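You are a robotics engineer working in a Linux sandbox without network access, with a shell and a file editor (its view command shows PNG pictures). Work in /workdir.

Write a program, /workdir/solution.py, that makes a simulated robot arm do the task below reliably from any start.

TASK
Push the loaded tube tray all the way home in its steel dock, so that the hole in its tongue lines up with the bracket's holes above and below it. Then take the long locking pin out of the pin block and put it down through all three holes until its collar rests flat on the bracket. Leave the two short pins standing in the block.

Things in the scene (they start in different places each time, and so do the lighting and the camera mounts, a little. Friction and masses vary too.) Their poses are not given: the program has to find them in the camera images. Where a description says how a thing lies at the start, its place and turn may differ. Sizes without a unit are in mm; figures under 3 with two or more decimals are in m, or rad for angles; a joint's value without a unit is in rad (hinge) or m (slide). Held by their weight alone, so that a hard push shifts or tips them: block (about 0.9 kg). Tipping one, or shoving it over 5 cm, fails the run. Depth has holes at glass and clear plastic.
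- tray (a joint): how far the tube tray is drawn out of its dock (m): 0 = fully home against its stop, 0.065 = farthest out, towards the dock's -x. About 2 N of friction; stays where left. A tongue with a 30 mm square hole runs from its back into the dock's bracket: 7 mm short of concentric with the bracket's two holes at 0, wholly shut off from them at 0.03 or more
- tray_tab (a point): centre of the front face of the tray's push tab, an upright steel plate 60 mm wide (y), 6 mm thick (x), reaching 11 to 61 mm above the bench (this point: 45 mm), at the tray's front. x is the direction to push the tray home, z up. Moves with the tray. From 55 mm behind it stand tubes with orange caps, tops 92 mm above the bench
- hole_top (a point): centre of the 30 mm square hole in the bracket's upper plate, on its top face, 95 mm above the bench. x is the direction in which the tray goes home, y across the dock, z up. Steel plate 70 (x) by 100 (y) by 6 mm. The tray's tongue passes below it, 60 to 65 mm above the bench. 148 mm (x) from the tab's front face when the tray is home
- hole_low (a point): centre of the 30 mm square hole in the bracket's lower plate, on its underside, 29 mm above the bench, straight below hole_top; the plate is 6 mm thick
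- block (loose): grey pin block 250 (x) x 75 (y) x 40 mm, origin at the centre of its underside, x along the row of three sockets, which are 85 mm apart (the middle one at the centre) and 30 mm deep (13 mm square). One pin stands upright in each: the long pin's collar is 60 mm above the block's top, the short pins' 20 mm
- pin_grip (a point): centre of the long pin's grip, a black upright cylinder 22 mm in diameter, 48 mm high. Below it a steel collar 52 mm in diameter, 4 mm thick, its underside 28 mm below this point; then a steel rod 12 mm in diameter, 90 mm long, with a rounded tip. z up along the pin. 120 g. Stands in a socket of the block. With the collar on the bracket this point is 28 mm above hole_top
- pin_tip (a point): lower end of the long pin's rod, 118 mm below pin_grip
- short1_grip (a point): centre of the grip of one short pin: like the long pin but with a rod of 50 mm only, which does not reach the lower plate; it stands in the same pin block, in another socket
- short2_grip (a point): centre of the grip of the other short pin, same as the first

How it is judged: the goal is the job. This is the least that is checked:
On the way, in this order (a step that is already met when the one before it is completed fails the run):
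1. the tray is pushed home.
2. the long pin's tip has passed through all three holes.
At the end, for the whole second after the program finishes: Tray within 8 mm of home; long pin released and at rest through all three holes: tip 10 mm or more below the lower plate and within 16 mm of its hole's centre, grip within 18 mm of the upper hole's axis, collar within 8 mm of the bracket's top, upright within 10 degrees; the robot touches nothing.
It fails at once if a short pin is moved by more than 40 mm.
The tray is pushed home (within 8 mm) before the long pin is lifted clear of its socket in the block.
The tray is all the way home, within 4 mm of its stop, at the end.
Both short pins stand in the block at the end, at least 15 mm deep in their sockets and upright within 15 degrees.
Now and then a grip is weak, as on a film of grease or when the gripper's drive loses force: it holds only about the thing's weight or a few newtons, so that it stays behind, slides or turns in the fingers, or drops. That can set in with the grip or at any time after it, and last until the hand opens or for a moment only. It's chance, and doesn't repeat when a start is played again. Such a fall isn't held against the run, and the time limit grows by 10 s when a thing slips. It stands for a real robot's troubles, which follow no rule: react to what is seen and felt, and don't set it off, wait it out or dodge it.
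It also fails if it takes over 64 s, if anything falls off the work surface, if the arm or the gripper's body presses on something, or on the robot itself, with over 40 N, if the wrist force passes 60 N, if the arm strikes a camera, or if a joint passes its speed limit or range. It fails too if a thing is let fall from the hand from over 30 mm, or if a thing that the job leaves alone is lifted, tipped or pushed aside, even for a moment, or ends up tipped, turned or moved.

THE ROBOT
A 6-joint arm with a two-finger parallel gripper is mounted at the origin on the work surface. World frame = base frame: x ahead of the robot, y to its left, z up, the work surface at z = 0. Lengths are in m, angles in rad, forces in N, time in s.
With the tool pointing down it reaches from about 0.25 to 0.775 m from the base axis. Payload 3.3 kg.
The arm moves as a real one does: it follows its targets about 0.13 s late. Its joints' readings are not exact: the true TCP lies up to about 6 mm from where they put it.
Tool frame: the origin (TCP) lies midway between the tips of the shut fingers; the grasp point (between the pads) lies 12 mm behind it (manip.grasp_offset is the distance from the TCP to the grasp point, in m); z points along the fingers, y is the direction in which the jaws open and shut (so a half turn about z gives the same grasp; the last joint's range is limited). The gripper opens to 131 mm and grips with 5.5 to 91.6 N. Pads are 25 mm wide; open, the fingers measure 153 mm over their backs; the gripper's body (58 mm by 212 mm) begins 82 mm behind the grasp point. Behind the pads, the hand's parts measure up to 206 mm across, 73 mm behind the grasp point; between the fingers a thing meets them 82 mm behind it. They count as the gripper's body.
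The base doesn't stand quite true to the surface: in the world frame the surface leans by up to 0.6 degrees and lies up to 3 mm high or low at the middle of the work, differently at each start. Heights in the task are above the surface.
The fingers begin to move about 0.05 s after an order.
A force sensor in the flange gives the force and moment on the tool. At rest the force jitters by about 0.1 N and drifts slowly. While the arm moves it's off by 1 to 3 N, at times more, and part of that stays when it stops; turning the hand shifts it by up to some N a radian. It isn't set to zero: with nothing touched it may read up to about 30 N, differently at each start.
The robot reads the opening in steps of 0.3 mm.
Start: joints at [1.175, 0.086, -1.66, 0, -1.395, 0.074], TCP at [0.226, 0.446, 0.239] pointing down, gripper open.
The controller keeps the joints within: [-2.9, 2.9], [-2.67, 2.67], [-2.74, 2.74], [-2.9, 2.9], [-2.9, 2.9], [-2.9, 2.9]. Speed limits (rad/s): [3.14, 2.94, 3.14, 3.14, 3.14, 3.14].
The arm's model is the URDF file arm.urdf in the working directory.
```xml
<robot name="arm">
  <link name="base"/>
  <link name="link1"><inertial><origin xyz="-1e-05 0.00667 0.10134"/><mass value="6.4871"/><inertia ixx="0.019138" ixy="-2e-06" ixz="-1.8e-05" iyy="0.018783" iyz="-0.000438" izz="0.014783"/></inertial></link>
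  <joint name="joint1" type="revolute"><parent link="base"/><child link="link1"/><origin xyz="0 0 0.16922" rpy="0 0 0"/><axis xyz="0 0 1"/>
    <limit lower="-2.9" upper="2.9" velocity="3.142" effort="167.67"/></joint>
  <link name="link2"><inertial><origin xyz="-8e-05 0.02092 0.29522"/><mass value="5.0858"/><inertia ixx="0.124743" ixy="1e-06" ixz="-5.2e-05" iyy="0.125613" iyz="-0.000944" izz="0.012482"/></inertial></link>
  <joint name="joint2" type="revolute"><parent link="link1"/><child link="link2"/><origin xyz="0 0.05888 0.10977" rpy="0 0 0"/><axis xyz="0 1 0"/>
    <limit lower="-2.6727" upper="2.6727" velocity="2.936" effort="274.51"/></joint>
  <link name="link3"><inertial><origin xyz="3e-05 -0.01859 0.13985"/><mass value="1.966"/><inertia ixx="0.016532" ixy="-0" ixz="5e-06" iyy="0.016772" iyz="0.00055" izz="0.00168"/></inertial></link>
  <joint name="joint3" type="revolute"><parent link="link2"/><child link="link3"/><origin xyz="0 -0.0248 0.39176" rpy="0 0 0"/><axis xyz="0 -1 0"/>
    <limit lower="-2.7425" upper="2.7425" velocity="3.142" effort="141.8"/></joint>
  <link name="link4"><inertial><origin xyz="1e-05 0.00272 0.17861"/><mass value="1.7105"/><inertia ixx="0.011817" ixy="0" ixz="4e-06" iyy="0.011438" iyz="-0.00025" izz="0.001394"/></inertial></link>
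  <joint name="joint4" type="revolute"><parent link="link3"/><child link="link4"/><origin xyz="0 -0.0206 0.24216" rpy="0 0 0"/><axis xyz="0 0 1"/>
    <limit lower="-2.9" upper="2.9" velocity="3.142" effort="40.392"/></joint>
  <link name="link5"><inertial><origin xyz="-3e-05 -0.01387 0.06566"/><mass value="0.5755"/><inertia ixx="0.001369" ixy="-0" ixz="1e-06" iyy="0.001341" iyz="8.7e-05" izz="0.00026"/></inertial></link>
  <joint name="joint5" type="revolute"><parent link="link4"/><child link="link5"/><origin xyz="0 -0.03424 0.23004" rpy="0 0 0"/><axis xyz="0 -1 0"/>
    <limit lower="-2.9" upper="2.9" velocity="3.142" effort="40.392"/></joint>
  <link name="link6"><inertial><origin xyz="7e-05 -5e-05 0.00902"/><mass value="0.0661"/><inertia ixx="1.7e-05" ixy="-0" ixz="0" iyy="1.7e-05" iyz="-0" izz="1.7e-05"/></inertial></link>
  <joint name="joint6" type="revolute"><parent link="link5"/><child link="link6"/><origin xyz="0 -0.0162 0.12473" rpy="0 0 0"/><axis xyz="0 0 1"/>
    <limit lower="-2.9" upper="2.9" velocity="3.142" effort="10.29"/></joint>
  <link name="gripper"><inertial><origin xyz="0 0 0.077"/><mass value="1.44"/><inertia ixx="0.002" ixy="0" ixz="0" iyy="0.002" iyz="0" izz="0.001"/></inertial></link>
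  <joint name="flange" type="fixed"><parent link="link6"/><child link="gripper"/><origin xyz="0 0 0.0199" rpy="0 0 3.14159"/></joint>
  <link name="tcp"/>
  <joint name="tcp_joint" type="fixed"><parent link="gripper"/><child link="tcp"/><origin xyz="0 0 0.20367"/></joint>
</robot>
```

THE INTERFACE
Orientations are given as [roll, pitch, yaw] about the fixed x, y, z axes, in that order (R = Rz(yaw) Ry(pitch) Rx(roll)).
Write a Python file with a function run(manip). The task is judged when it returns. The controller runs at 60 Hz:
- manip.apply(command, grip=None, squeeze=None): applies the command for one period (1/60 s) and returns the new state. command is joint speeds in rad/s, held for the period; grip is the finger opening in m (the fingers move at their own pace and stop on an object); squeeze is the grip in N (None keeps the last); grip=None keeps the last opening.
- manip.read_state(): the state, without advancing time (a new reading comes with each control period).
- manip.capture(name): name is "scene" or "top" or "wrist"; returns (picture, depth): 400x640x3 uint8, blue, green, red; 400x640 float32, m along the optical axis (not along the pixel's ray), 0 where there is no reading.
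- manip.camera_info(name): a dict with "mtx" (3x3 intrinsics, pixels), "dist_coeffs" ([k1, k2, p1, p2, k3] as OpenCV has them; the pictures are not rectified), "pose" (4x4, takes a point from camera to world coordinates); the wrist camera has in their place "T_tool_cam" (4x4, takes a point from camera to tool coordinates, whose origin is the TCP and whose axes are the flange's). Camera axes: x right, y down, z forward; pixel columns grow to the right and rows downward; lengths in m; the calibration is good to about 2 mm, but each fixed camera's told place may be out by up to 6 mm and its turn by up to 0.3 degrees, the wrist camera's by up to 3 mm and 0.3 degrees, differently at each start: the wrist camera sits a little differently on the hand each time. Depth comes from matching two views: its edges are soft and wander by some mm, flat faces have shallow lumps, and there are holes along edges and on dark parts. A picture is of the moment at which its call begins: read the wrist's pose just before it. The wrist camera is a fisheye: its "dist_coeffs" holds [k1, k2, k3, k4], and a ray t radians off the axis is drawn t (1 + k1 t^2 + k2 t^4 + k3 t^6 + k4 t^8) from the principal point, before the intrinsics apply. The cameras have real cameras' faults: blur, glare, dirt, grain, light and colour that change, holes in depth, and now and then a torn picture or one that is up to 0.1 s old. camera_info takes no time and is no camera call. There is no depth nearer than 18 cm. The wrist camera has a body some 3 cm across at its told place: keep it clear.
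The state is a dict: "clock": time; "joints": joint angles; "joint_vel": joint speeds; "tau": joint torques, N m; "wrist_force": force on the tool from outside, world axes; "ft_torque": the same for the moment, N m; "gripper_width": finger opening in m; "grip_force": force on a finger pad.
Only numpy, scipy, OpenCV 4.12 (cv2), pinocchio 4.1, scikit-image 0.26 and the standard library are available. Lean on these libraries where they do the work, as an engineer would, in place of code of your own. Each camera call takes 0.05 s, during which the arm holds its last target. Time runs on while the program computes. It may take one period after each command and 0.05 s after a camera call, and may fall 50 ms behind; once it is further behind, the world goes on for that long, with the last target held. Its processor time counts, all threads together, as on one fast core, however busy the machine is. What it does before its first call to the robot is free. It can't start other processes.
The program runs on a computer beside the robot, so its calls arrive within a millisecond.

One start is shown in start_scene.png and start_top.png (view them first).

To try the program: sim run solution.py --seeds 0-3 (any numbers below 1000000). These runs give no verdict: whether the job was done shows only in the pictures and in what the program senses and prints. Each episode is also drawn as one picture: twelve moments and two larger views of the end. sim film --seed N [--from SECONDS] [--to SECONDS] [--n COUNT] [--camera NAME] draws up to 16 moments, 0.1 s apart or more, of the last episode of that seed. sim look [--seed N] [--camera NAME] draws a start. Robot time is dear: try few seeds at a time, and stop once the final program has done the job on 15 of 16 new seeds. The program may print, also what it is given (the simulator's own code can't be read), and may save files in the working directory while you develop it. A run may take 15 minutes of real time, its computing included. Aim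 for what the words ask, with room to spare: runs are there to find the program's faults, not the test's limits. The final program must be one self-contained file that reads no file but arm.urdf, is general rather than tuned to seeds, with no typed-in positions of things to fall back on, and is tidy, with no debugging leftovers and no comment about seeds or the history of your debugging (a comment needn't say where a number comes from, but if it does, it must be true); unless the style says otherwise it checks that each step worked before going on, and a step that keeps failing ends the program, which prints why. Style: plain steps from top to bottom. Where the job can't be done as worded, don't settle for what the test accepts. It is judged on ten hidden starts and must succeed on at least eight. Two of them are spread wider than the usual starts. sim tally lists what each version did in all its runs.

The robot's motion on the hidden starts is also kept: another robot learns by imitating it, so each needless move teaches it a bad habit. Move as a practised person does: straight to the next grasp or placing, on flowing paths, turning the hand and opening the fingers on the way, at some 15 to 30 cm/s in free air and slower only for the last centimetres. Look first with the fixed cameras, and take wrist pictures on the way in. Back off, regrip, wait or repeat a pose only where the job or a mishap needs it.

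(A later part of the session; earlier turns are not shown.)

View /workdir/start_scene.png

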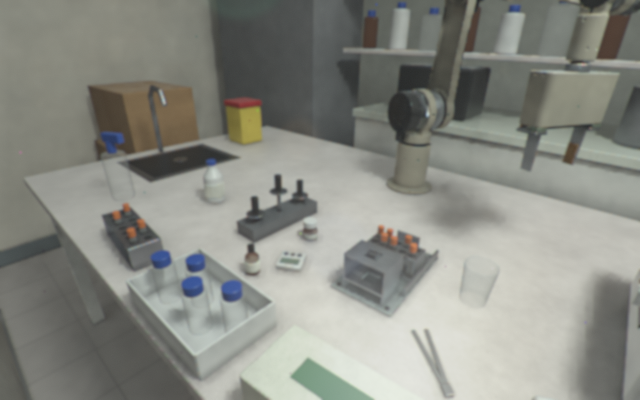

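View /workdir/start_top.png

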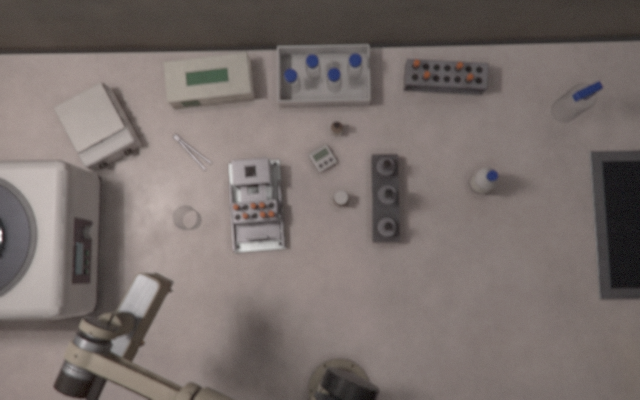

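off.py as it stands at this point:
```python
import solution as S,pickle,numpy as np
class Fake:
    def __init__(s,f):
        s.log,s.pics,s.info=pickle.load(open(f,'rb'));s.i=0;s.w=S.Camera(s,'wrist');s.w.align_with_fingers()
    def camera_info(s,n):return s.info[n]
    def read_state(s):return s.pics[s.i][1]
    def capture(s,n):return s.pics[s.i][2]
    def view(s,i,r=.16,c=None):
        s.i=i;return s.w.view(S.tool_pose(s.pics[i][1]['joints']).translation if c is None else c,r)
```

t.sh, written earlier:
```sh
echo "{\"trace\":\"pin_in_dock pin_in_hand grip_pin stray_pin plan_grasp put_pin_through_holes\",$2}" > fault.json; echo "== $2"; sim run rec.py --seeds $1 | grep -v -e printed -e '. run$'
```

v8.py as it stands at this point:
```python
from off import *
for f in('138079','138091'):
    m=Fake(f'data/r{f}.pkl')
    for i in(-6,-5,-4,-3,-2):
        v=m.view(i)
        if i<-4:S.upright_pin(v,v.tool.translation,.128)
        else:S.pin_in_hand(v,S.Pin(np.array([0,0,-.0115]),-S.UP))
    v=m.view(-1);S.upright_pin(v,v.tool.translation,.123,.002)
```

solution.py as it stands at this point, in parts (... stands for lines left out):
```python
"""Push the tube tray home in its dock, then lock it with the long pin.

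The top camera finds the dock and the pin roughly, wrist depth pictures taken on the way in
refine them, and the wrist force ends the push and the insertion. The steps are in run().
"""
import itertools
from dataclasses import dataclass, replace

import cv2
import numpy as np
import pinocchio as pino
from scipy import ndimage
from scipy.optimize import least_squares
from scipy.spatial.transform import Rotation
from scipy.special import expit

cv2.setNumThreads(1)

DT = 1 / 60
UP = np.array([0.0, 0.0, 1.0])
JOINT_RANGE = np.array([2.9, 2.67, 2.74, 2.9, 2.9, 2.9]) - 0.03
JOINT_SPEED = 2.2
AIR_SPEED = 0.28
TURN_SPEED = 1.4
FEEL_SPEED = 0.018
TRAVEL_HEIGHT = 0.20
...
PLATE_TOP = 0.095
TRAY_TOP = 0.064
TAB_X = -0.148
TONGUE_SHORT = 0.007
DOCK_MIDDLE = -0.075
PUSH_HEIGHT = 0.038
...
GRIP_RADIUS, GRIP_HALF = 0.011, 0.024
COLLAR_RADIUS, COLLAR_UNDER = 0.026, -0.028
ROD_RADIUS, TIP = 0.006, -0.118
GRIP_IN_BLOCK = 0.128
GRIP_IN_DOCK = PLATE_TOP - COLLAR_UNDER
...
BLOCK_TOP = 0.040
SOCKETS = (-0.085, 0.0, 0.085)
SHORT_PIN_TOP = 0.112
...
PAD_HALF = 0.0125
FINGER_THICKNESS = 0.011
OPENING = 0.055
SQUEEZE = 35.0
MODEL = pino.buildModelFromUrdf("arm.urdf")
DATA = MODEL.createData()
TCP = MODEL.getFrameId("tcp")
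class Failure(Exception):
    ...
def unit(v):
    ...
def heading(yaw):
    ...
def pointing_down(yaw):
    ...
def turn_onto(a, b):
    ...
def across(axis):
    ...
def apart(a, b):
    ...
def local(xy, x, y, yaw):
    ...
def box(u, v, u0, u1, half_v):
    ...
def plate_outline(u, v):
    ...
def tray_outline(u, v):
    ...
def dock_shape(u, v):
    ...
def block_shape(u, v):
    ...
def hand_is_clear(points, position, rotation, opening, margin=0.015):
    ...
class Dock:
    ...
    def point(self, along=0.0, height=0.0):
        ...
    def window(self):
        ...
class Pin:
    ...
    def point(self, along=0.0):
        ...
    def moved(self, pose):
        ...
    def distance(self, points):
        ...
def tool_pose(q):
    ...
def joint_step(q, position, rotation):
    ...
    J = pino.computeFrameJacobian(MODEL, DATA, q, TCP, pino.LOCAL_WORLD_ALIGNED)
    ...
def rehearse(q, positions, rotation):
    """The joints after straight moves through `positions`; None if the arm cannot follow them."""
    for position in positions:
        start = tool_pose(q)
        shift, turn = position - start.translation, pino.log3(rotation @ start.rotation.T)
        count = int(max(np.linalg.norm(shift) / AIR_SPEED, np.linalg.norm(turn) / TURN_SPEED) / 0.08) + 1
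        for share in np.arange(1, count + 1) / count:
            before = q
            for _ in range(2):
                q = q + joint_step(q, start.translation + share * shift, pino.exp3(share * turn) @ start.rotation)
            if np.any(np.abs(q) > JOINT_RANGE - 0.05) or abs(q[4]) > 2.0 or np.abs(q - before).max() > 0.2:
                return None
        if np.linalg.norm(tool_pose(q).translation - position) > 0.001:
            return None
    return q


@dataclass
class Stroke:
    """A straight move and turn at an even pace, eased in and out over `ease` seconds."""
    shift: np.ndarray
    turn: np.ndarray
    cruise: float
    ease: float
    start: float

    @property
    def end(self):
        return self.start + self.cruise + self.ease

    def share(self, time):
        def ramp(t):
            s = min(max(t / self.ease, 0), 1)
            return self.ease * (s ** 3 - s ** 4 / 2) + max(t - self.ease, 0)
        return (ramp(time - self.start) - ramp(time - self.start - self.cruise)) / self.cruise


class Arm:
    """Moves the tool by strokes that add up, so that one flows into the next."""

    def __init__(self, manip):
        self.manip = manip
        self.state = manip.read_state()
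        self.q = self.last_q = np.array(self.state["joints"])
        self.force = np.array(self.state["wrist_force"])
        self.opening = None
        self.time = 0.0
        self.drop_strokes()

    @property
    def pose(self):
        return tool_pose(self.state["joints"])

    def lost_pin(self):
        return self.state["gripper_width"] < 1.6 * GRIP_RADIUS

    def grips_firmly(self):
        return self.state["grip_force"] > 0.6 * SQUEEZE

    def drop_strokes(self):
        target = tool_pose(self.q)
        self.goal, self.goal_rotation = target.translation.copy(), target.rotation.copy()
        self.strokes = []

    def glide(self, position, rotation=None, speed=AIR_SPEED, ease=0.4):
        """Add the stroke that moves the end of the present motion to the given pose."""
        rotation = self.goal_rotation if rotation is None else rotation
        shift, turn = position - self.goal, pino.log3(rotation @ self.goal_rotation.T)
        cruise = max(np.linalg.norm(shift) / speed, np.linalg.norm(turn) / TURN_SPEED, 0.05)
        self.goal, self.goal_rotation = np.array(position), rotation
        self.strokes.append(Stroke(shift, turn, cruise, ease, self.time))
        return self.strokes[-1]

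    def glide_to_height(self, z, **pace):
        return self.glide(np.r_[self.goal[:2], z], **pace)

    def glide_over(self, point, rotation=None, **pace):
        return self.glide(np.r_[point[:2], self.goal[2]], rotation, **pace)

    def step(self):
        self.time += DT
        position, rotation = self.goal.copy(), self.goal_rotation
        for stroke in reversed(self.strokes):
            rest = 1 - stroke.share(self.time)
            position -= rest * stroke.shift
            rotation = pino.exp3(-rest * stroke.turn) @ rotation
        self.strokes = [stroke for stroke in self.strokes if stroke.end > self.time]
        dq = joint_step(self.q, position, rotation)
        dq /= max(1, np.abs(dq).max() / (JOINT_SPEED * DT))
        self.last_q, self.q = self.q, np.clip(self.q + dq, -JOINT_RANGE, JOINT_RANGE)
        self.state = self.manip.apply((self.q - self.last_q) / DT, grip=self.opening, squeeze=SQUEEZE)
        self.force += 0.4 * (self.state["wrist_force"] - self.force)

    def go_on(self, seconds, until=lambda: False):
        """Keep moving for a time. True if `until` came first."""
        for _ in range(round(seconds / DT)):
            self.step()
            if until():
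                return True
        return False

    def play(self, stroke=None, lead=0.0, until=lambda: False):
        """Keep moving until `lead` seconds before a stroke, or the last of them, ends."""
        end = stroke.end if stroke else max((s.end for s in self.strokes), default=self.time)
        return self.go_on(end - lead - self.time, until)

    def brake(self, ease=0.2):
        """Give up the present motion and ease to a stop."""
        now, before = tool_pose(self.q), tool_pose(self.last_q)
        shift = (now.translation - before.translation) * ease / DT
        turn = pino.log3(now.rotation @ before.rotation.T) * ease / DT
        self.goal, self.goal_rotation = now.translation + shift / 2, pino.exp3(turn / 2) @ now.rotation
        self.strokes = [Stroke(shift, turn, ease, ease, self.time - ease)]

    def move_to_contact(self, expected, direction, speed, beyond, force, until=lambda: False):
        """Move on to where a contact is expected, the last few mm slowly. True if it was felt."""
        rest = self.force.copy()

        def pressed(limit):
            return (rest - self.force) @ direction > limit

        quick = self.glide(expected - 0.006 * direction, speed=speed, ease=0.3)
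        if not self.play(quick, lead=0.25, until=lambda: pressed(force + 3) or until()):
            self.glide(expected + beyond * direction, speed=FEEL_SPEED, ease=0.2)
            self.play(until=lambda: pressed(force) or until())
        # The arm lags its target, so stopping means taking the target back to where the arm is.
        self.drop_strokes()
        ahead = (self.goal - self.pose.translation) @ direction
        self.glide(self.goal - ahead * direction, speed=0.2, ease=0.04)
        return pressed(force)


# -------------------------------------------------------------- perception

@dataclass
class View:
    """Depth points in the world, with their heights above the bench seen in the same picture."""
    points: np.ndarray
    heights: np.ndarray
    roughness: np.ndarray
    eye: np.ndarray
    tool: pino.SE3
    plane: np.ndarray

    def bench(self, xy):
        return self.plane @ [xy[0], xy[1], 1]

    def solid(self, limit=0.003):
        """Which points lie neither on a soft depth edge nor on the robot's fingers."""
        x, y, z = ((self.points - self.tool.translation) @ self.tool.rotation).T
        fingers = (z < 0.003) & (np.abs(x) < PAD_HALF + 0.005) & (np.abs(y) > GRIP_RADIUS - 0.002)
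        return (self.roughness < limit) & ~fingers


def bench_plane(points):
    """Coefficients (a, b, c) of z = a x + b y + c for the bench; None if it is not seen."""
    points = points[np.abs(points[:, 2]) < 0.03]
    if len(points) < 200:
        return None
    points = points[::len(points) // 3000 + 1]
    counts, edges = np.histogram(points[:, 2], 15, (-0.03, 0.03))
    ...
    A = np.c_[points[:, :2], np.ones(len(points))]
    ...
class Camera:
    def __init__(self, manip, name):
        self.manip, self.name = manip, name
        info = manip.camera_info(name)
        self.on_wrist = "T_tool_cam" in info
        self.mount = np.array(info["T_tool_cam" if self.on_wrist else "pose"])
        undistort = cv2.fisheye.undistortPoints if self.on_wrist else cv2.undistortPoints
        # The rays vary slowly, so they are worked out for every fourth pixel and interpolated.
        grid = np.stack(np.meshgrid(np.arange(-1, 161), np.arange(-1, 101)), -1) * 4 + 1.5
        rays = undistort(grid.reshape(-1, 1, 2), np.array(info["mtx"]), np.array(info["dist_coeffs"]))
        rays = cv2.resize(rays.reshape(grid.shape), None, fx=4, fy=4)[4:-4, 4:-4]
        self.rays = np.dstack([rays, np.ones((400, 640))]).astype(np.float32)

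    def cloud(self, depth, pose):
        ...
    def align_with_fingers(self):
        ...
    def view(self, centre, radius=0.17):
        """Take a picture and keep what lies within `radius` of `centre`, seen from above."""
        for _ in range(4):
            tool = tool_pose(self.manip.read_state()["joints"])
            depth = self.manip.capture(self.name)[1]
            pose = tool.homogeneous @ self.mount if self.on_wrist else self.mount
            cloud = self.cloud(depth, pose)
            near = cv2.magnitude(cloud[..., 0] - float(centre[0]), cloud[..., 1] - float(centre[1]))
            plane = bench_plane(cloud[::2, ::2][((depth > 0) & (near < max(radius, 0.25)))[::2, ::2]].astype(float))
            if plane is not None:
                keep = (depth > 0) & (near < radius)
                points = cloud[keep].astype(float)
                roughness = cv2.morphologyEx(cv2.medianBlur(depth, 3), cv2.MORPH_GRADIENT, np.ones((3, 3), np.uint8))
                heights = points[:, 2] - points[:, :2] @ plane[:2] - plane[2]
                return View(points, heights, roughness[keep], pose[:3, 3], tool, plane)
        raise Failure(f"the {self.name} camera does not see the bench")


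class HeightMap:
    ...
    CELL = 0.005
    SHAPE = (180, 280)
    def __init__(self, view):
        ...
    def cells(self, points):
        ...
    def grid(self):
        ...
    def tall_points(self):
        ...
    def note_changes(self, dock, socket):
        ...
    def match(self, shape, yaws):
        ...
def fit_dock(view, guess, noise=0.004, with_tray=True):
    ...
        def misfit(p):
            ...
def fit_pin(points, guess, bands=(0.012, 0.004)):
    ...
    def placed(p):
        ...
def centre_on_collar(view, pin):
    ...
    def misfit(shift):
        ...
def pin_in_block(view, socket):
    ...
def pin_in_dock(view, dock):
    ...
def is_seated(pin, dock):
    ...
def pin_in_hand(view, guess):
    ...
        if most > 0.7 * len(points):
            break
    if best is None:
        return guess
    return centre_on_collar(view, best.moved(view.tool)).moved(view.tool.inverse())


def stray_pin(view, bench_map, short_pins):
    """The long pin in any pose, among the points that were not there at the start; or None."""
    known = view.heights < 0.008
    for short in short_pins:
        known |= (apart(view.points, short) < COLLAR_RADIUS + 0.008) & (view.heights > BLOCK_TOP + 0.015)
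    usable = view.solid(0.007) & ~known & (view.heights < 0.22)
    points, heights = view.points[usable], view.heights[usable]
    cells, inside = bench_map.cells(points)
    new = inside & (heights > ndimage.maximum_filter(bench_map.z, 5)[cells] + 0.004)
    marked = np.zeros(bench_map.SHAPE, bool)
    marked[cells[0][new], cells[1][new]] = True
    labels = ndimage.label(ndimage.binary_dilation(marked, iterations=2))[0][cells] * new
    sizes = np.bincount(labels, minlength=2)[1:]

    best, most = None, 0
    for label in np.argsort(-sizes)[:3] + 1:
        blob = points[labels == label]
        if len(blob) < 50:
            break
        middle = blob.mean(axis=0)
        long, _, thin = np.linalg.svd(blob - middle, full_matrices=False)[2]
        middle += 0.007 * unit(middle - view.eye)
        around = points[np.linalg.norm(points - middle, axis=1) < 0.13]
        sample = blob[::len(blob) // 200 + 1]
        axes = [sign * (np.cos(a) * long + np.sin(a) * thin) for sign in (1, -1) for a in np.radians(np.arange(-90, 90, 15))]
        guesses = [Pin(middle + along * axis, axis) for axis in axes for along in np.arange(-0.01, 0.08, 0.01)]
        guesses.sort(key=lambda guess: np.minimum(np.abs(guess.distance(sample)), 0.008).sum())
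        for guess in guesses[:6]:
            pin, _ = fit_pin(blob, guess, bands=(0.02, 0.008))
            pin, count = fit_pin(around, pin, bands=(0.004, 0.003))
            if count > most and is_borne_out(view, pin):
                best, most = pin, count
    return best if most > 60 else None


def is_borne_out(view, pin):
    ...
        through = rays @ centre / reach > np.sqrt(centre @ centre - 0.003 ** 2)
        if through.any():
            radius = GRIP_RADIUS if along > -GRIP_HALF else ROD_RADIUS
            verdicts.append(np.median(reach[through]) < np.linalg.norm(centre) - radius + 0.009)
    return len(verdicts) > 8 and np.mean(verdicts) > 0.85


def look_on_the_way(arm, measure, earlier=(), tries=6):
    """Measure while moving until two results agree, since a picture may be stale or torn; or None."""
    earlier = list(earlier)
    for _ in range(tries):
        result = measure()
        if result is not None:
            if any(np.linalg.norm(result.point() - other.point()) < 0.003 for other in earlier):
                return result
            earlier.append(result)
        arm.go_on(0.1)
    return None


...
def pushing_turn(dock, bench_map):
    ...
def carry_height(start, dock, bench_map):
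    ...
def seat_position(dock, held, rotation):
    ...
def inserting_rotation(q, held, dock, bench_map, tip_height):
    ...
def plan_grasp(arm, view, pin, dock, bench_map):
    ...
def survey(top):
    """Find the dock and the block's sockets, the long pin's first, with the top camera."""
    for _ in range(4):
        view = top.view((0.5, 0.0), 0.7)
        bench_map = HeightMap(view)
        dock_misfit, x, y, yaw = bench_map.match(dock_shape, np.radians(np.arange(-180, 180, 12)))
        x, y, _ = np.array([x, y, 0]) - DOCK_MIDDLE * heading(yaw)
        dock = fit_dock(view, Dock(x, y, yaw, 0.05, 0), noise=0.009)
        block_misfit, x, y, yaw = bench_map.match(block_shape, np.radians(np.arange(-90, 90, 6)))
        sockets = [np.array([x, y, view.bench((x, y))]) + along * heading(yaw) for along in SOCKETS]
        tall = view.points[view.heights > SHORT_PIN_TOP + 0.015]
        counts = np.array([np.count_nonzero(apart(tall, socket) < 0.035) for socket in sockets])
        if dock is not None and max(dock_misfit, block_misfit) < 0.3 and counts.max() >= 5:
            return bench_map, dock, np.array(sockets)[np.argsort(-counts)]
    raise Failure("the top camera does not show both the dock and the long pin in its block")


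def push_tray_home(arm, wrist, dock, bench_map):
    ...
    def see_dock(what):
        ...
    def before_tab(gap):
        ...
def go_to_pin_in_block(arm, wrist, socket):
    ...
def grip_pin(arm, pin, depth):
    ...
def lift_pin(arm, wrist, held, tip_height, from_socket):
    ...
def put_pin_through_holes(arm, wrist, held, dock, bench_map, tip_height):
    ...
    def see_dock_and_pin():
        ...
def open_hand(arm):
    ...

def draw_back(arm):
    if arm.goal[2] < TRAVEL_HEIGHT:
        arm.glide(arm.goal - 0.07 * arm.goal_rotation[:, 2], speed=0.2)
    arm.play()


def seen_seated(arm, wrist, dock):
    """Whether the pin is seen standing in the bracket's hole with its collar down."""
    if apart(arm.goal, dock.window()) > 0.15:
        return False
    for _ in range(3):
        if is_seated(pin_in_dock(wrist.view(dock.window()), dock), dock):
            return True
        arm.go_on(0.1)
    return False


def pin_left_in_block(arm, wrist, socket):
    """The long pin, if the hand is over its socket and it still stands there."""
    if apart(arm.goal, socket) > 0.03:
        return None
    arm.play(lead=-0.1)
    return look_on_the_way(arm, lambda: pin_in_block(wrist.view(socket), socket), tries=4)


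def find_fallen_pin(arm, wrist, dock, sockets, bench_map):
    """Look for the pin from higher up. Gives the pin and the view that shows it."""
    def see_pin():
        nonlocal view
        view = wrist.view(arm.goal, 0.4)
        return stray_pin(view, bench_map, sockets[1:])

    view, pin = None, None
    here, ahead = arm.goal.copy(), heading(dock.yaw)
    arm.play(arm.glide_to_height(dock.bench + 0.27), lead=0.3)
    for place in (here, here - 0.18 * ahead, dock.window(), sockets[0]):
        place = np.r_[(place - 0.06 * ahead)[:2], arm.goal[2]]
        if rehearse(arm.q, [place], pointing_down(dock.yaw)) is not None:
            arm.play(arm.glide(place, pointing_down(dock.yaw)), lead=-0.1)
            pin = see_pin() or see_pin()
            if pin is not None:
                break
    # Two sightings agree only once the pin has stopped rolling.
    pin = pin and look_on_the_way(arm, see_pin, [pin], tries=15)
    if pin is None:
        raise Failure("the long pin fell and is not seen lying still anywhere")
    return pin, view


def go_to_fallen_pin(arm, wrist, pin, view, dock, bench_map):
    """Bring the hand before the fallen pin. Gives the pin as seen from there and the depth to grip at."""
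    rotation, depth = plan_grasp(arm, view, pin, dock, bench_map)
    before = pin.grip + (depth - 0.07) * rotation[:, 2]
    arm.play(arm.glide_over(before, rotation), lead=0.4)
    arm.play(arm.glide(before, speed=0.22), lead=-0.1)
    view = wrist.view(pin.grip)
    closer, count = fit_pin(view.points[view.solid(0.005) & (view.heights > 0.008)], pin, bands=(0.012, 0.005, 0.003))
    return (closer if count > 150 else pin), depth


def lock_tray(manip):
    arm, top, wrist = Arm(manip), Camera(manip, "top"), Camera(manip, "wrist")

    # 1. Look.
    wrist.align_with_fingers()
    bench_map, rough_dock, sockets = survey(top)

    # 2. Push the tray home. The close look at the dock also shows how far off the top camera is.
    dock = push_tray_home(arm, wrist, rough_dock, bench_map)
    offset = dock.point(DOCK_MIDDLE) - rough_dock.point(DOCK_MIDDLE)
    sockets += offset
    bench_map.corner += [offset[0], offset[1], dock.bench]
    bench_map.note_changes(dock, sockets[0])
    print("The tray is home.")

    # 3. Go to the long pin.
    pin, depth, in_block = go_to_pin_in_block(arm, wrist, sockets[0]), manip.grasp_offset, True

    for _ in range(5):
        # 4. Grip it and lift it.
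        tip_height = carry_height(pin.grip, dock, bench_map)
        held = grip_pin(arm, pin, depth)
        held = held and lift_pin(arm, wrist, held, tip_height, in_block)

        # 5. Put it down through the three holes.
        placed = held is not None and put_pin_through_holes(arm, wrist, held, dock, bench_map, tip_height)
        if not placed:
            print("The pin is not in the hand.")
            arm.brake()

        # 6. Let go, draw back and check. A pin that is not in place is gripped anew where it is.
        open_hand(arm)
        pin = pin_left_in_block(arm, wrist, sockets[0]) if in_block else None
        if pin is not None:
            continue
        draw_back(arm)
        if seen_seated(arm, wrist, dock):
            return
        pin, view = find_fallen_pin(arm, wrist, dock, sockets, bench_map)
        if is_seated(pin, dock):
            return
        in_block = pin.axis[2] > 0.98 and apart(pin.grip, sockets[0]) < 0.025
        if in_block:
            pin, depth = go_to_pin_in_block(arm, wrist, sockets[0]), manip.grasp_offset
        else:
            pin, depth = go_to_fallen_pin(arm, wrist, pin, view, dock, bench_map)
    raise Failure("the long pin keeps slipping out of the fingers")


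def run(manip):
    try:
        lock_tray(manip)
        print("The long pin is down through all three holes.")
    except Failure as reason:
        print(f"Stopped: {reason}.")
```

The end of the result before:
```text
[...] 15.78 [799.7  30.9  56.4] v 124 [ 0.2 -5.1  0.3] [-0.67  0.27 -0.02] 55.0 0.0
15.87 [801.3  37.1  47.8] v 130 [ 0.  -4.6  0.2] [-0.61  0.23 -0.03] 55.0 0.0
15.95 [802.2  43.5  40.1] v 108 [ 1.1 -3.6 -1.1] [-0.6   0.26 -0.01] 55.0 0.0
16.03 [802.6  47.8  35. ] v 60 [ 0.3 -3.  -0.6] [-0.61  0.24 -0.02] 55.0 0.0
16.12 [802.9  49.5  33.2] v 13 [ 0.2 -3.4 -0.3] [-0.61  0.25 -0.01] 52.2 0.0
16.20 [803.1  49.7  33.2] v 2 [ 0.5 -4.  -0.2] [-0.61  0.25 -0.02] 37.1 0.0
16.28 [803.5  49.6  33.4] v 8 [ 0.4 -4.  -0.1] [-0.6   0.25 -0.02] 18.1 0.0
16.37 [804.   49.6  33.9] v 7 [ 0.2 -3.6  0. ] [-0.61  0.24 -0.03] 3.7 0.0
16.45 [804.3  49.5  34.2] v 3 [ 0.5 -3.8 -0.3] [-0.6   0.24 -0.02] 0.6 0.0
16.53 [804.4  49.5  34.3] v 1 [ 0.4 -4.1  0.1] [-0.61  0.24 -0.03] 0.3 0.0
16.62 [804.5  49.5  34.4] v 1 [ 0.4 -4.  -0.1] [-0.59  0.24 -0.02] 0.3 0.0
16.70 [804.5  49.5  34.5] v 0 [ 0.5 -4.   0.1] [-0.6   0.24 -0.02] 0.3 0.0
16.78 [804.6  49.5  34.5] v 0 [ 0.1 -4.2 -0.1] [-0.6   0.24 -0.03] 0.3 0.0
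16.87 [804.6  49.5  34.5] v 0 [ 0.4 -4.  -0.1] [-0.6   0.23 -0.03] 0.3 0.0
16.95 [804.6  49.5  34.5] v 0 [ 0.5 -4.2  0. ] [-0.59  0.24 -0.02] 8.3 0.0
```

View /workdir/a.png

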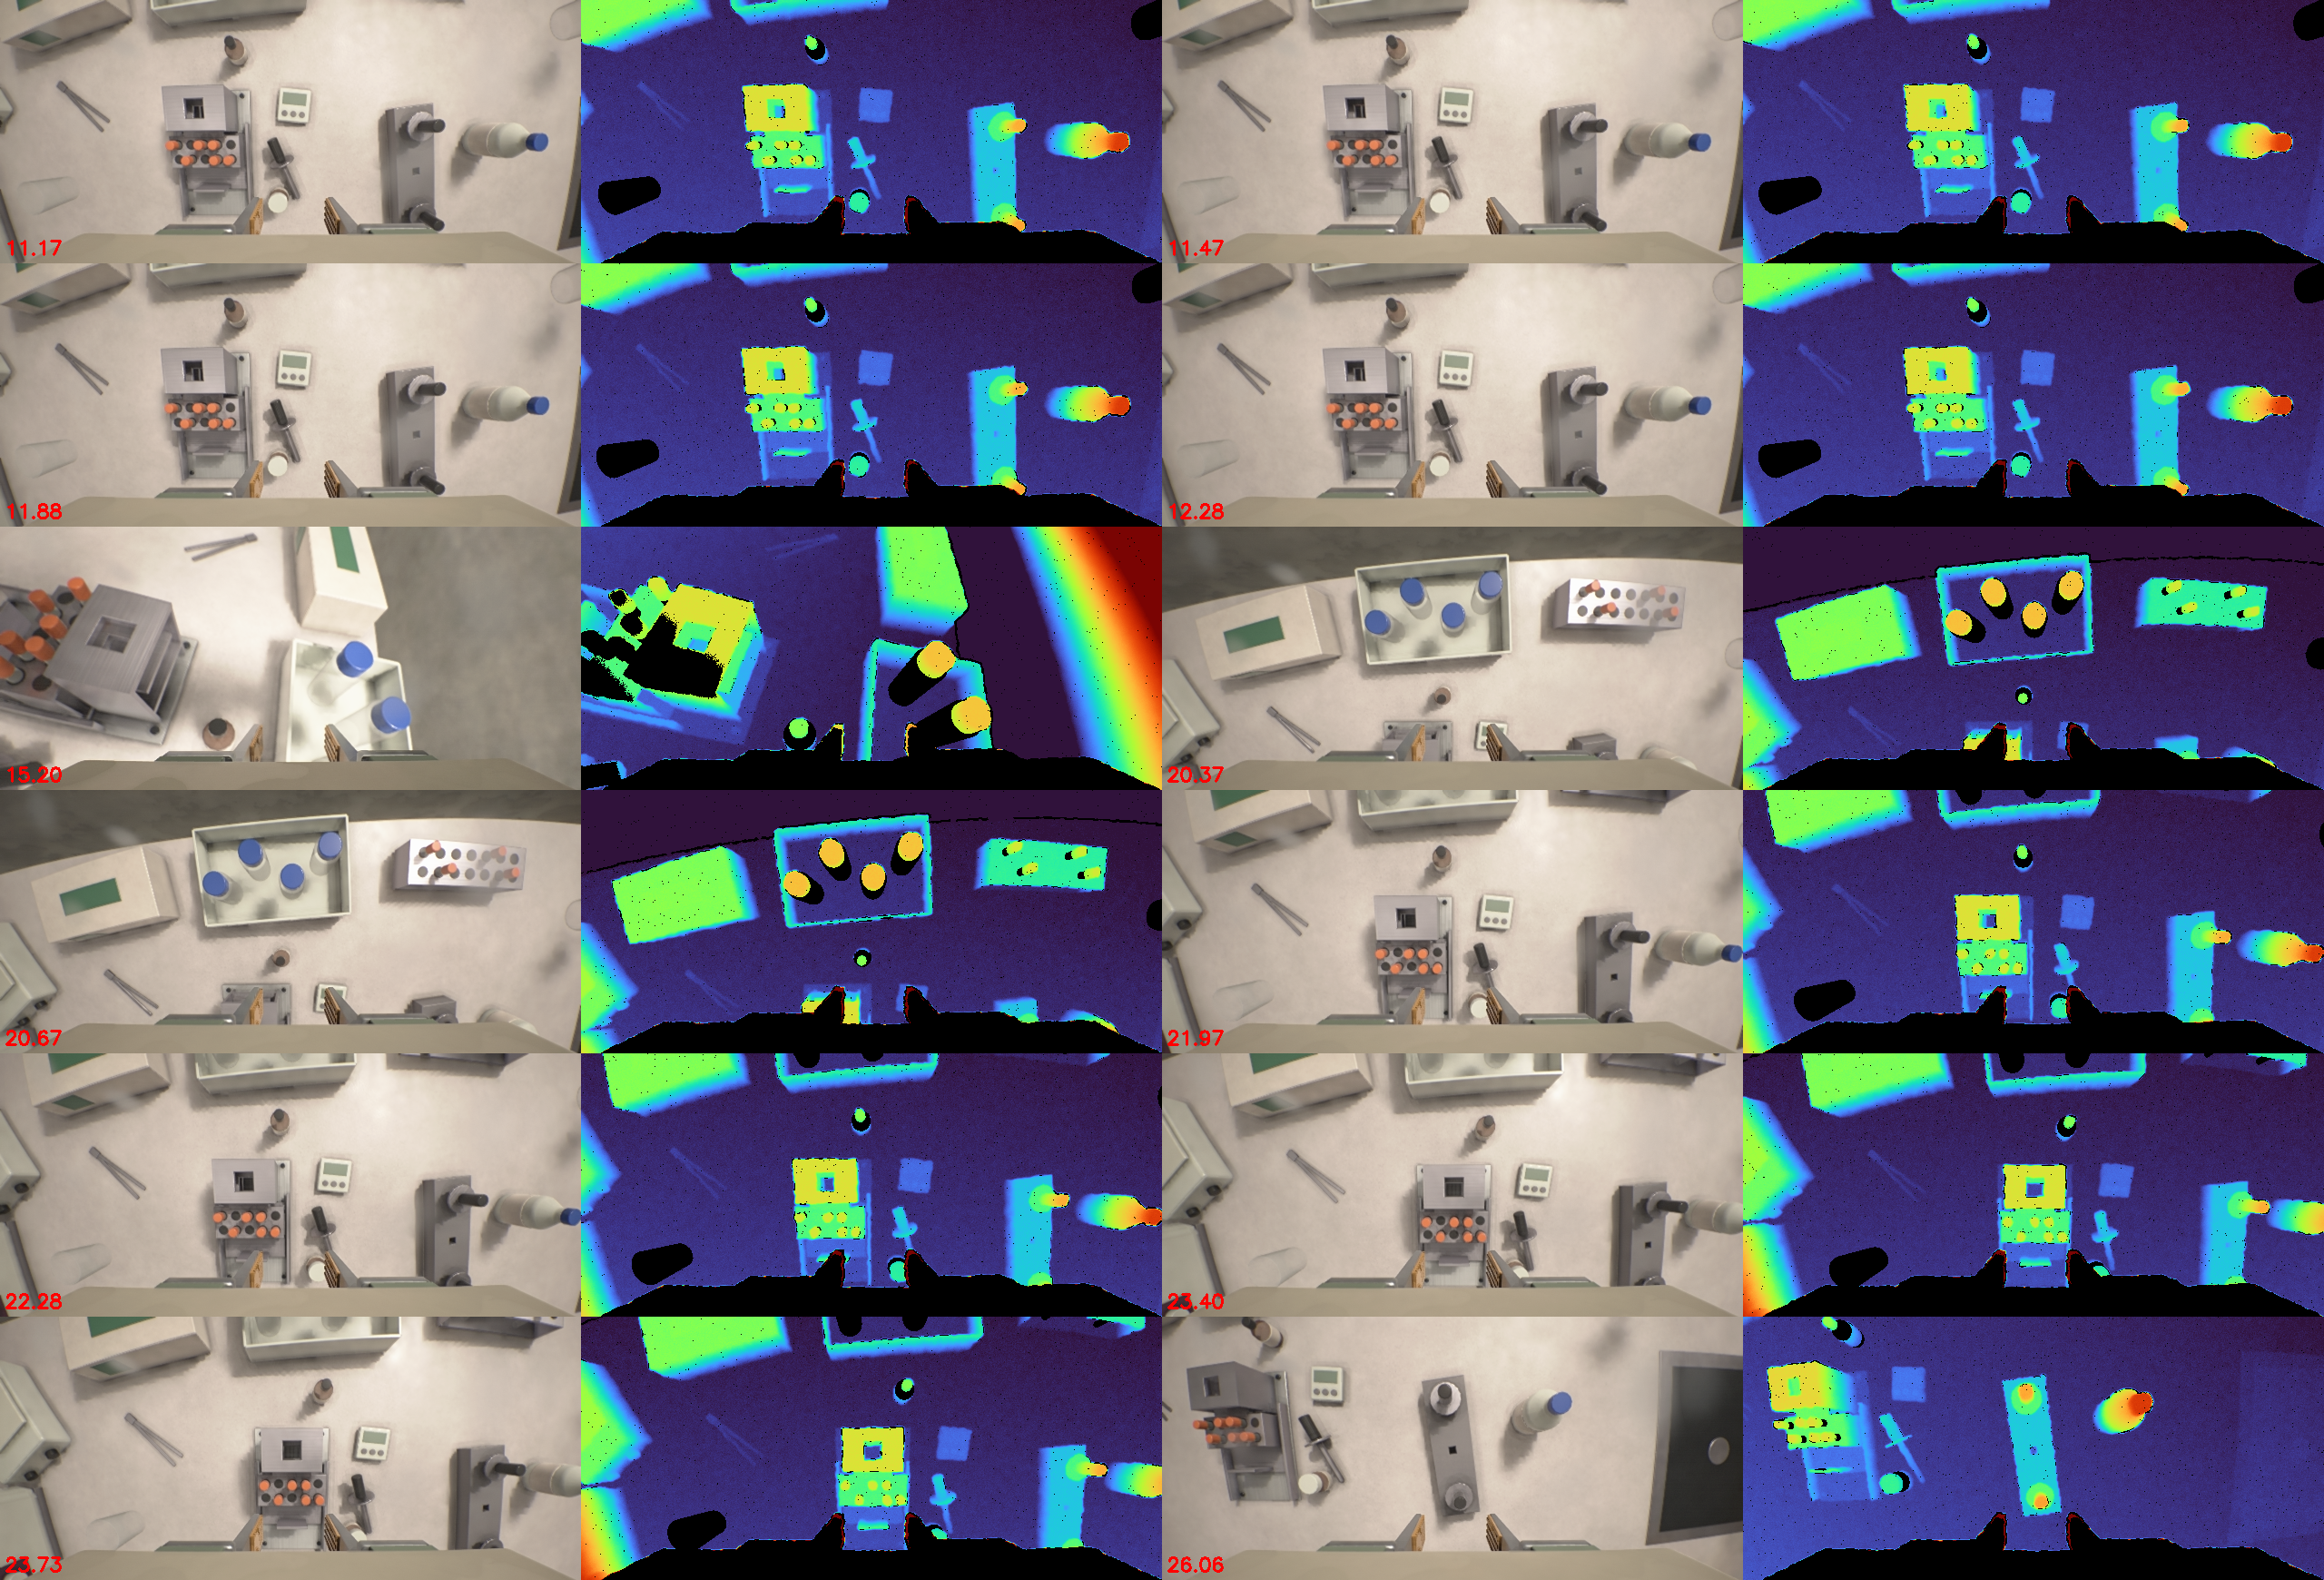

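```bash
cd /workdir; python - <<'E'
s=open('solution.py').read()
a=s.index('def stray_pin');b=s.index('def look_on_the_way')
s=s[:a]+'''def pin_likeness(view, grips, axes):
    """How well each of many supposed pins, seen from the side, matches the picture (0 to 1)."""
    sides = np.cross(axes, grips - view.eye)
    sides /= np.linalg.norm(sides, axis=1, keepdims=True)

    def share(alongs, offsets, low, high):
        along, offset = np.array(list(itertools.product(alongs, offsets))).T[..., None]
        gap = view.seen_beyond(grips[:, None] + along * axes[:, None] + offset * sides[:, None])
        return np.mean((gap > low) & (gap < high), axis=1)

    grip, rod = (0.016, 0.002, -0.012), (-0.045, -0.065, -0.085, -0.105)
    shares = np.array([share(grip, (-0.006, 0, 0.006), -0.019, -0.003),      # on the grip
                       share(grip[:2], (-0.019, 0.019), 0.003, np.inf),      # past its sides
                       share((0.033,), (-0.005, 0.005), 0.003, np.inf),      # past its end
                       share((-0.026,), (-0.018, 0.018), -0.028, 0.004),     # on the collar
                       share(rod, (0,), -0.012, 0.001),                      # on the rod
                       share(rod, (-0.014, 0.014), 0.003, np.inf)])          # past its sides
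    return shares.mean(axis=0) * (shares[[0, 4]].min(axis=0) > 0.6)


def lying_pin(view, bench_map):
    """The long pin lying or leaning among the points that were not there at the start; or None."""
    usable = view.solid(0.007) & (view.heights > 0.008) & (view.heights < 0.18)
    points = view.points[usable]
    cells, inside = bench_map.cells(points)
    new = points[inside & (view.heights[usable] > ndimage.maximum_filter(bench_map.z, 3)[cells] + 0.004)]
    new = new[np.unique(np.round(new / 0.004), axis=0, return_index=True)[1]]
    new = new[::len(new) // 900 + 1]

    # Any two of them a fitting length apart may be the middle of the grip and a point on the rod.
    away = (new - view.eye) / np.linalg.norm(new - view.eye, axis=1, keepdims=True)
    grips, rods = new + GRIP_RADIUS * away, new + ROD_RADIUS * away
    lengths = cdist(grips, rods)
    pairs = np.argwhere((lengths > 0.055) & (lengths < 0.10))
    if len(pairs) == 0:
        return None
    i, j = pairs[::len(pairs) // 12000 + 1].T
    grips, axes = grips[i], (grips[i] - rods[j]) / lengths[i, j, None]

    best, best_likeness = None, 0.72
    for k in np.argsort(-pin_likeness(view, grips, axes))[:5]:
        pin, count = fit_pin(points, Pin(grips[k], axes[k]), bands=(0.006, 0.003))
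        likeness = pin_likeness(view, pin.grip[None], pin.axis[None])[0]
        if count > 60 and likeness > best_likeness:
            best, best_likeness = pin, likeness
    return best


'''+s[b:]
s=s.replace("from scipy.spatial.transform","from scipy.spatial.distance import cdist\nfrom scipy.spatial.transform")
s=s.replace('''    eye: np.ndarray
    tool: pino.SE3
    plane: np.ndarray

''','''    plane: np.ndarray
    tool: pino.SE3
    camera: "Camera"
    pose: np.ndarray
    depth: np.ndarray

    @property
    def eye(self):
        return self.pose[:3, 3]

''')
s=s.replace('''        return (self.roughness < limit) & ~fingers
''','''        return (self.roughness < limit) & ~fingers

    def seen_beyond(self, points):
        """How far past each point the wrist camera sees; NaN where it has no reading."""
        p = (points.reshape(-1, 3) - self.eye) @ self.pose[:3, :3]
        pixels = cv2.fisheye.distortPoints((p[:, :2] / p[:, 2:])[None], self.camera.matrix, self.camera.distortion)[0]
        depth = ndimage.map_coordinates(self.depth, pixels.T[::-1], order=0)
        gap = (depth / p[:, 2] - 1) * np.linalg.norm(p, axis=1)
        return np.where(depth > 0, gap, np.nan).reshape(points.shape[:-1])
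''')
s=s.replace('''        undistort = cv2''','''        self.matrix, self.distortion = np.array(info["mtx"]), np.array(info["dist_coeffs"])
        undistort = cv2''').replace('''np.array(info["mtx"]), np.array(info["dist_coeffs"]))
        rays =''','''self.matrix, self.distortion)
        rays =''')
s=s.replace('''                roughness = cv2.morphologyEx(cv2.medianBlur(depth, 3), cv2''','''                depth = cv2.medianBlur(depth, 3)
                roughness = cv2.morphologyEx(depth, cv2''')
s=s.replace("View(points, heights, roughness[keep], pose[:3, 3], tool, plane)","View(points, heights, roughness[keep], plane, tool, self, pose, depth)")
s=s.replace('''        return stray_pin(view, bench_map, sockets[1:])
''','''        seated = pin_in_dock(view, dock)
        return seated if is_seated(seated, dock) else pin_in_block(view, socket) or lying_pin(view, bench_map)
''').replace("def find_fallen_pin(arm, wrist, dock, sockets,","def find_fallen_pin(arm, wrist, dock, socket,").replace("dock.window(), sockets[0]):","dock.window(), socket):")
s=s.replace("    return (closer if count > 150 else pin), depth","    return (closer if count > 150 and np.linalg.norm(closer.grip - pin.grip) < 0.015 else pin), depth")
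s=s.replace('''"""Find the dock and the block's sockets, the long pin's first, with the top camera."""''','''"""Find the dock and the long pin's socket with the top camera."""''').replace("np.array(sockets)[np.argsort(-counts)]","sockets[counts.argmax()]")
a=s.index('def lock_tray')
s=s[:a]+'''def lock_tray(manip):
    arm, top, wrist = Arm(manip), Camera(manip, "top"), Camera(manip, "wrist")

    # 1. Look.
    wrist.align_with_fingers()
    bench_map, rough_dock, socket = survey(top)

    # 2. Push the tray home. The close look at the dock also shows how far off the top camera is.
    dock = push_tray_home(arm, wrist, rough_dock, bench_map)
    print(f"The tray is home: it is seen {dock.draw * 1000:.1f} mm out.")
    offset = dock.point(DOCK_MIDDLE) - rough_dock.point(DOCK_MIDDLE)
    socket = socket + offset
    bench_map.corner += [offset[0], offset[1], dock.bench]
    bench_map.note_changes(dock, socket)

    # 3. Go to the long pin.
    pin, depth, in_block = go_to_pin_in_block(arm, wrist, socket), manip.grasp_offset, True

    for attempt in itertools.count(1):
        # 4. Grip it and lift it.
        tip_height = carry_height(pin.grip, dock, bench_map)
        held = grip_pin(arm, pin, depth)
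        held = held and lift_pin(arm, wrist, held, tip_height, in_block)

        # 5. Put it down through the three holes.
        placed = held is not None and put_pin_through_holes(arm, wrist, held, dock, bench_map, tip_height)
        if not placed:
            print("The pin is not held.")
            arm.brake()

        # 6. Let go, draw back and see where the pin is.
        open_hand(arm)
        pin = pin_left_in_block(arm, wrist, socket) if in_block and not placed else None
        stayed = pin is not None
        if not stayed:
            draw_back(arm)
            pin = seated_pin(arm, wrist, dock)
        if pin is None:
            pin, view = find_fallen_pin(arm, wrist, dock, socket, bench_map)
        if is_seated(pin, dock):
            print(f"The long pin is down through the holes, its grip {apart(pin.grip, dock.point()) * 1000:.0f} mm off "
                  f"their axis and {(pin.grip[2] - dock.bench - PLATE_TOP) * 1000:.0f} mm above the bracket.")
            return

        # 7. After a slip, go for the pin again where it is now.
        if attempt == 5:
            raise Failure("the long pin is still not in place after five grips")
        in_block = pin.axis[2] > 0.98 and apart(pin.grip, socket) < 0.025
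        if not in_block:
            pin, depth = go_to_fallen_pin(arm, wrist, pin, view, dock, bench_map)
        elif not stayed:
            pin, depth = go_to_pin_in_block(arm, wrist, socket), manip.grasp_offset


def run(manip):
    try:
        lock_tray(manip)
    except Failure as reason:
        print(f"Stopped: {reason}.")
'''
a=s.index('def seen_seated');b=s.index('def pin_left_in_block')
s=s[:a]+'''def seated_pin(arm, wrist, dock):
    """The long pin, if the hand is near the bracket and it stands there with its collar down."""
    if apart(arm.goal, dock.window()) > 0.15:
        return None
    for _ in range(3):
        pin = pin_in_dock(wrist.view(dock.window()), dock)
        if is_seated(pin, dock):
            return pin
        arm.go_on(0.1)
    return None


'''+s[b:]
s=s.replace("The steps are in run().","The steps are in lock_tray().")
open('solution.py','w').write(s)
E
sed -i 's/stray_pin/lying_pin/' t.sh
cat > v13.py <<'E'
from off import *
import time
L=S.pin_likeness;last=[]
def pl(v,g,a):
    r=L(v,g,a)
    if len(g)==1:last.append(round(float(r[0]),2))
    return r
S.pin_likeness=pl
for f in '14512789 14629856 14618628 14663075 14662139 14825508 14595360'.split():
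    m=Fake(f'data/r{f}.pkl');top=S.Camera(m,'top');m.i=[p[0] for p in m.pics].index('top');bm,rd,so=S.survey(top)
    d=S.fit_dock(m.view(m.i+4,.19,rd.point(-.09)),S.replace(rd,draw=0));o=d.point(-.075)-rd.point(-.075);so=so+o;bm.corner+=[o[0],o[1],d.bench];bm.note_changes(d,so)
    print(f);pt=0
    for i,(n,s,_) in enumerate(m.pics):
        T=S.tool_pose(s['joints'])
        if n=='wrist' and s['clock']>9 and T.translation[2]>.255 and s['gripper_width']>.04 and s['clock']-pt>.5:
            pt=s['clock'];v=m.view(i,.4);t=time.time();last.clear();p=S.lying_pin(v,bm)
            print('  ',round(s['clock'],1),p and (p.grip.round(3),p.axis.round(2)),last,round(time.time()-t,2),'block',S.pin_in_block(v,so) is not None,'seated',S.is_seated(S.pin_in_dock(v,d),d))
E
python v13.py
```

```text
14512789
   13.5 (array([0.53 , 0.021, 0.032]), array([ 0.54, -0.81,  0.22])) [0.92, 0.92, 0.92, 0.92, 1.0] 0.09 block False seated False
   26.3 None [0.0, 0.0, 0.0, 0.0, 0.0] 0.08 block False seated True
14629856
   13.5 (array([ 0.564, -0.029,  0.028]), array([ 0.67, -0.71,  0.22])) [1.0, 1.0, 1.0, 1.0, 1.0] 0.08 block False seated False
14618628
   11.9 (array([ 0.606, -0.097,  0.016]), array([ 0.03, -0.95, -0.3 ])) [0.83, 1.0, 1.0, 1.0, 1.0] 0.1 block False seated False
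   13.3 (array([ 0.611, -0.097,  0.015]), array([-0.04, -0.95, -0.3 ])) [0.92, 0.83, 0.83, 0.92, 0.92] 0.09 block False seated False
14663075
   11.8 (array([0.687, 0.462, 0.024]), array([ 0.5 , -0.83,  0.22])) [0.83, 0.83, 0.92, 0.92, 0.92] 0.09 block False seated False
   13.1 (array([0.704, 0.473, 0.024]), array([ 0.62, -0.75,  0.23])) [0.98, 0.98, 0.98, 0.98, 0.98] 0.09 block False seated False
14662139
   13.0 (array([ 0.835, -0.169,  0.025]), array([-0.42, -0.88,  0.23])) [0.92, 0.92, 0.92, 0.92, 0.92] 0.07 block False seated False
   14.3 (array([ 0.864, -0.179,  0.024]), array([-0.21, -0.95,  0.22])) [0.88, 0.88, 0.88, 0.88, 0.88] 0.08 block False seated False
   16.2 None [0.0, 0.0, 0.0, 0.0, 0.0] 0.05 block False seated False
   17.4 (array([ 0.864, -0.177,  0.024]), array([-0.21, -0.95,  0.22])) [0.79, 0.83, 0.83, 0.83, 0.83] 0.09 block False seated False
   20.0 (array([ 0.618, -0.079,  0.014]), array([ 1.  ,  0.03, -0.04])) [0.84, 0.84, 0.82, 0.84, 0.75] 0.08 block False seated False
14825508
   11.2 (array([ 0.55 , -0.021,  0.027]), array([0.93, 0.29, 0.2 ])) [1.0, 1.0, 1.0, 1.0, 1.0] 0.08 block False seated False
   11.9 (array([ 0.551, -0.026,  0.027]), array([0.94, 0.26, 0.21])) [1.0, 1.0, 1.0, 1.0, 1.0] 0.09 block False seated False
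   20.4 (array([0.83 , 0.298, 0.061]), array([-0.89,  0.45, -0.03])) [0.65, 0.0, 0.86, 0.75, 0.74] 0.08 block False seated False
   22.0 (array([0.812, 0.14 , 0.039]), array([0.06, 1.  , 0.06])) [0.74, 0.0, 0.0, 0.0, 0.0] 0.09 block False seated False
   23.4 (array([ 0.552, -0.027,  0.027]), array([0.94, 0.27, 0.22])) [0.98, 0.98, 0.98, 0.98, 0.98] 0.08 block False seated False
   26.1 (array([ 0.55 , -0.024,  0.03 ]), array([0.94, 0.26, 0.21])) [0.98, 0.98, 0.98, 0.98, 0.98] 0.07 block False seated False
   26.9 (array([ 0.55 , -0.024,  0.03 ]), array([0.94, 0.27, 0.22])) [0.98, 0.98, 0.98, 0.98, 0.98] 0.08 block False seated False
   27.8 (array([ 0.549, -0.024,  0.029]), array([0.94, 0.26, 0.22])) [0.98, 0.9, 0.98, 0.98, 0.98] 0.08 block False seated False
   34.0 (array([ 0.551, -0.026,  0.027]), array([0.94, 0.26, 0.21])) [0.98, 0.98, 0.98, 0.98, 0.98] 0.08 block False seated False
   40.5 (array([ 0.551, -0.026,  0.027]), array([0.94, 0.27, 0.21])) [0.98, 0.98, 0.98, 0.98, 0.98] 0.08 block False seated False
   46.9 (array([ 0.551, -0.026,  0.027]), array([0.94, 0.26, 0.22])) [0.98, 0.98, 0.98, 0.98, 0.98] 0.08 block False seated False
14595360
   13.5 (array([0.811, 0.47 , 0.069]), array([-0.07,  1.  , -0.04])) [0.8, 0.8, 0.78, 0.78, 0.82] 0.1 block True seated False
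```

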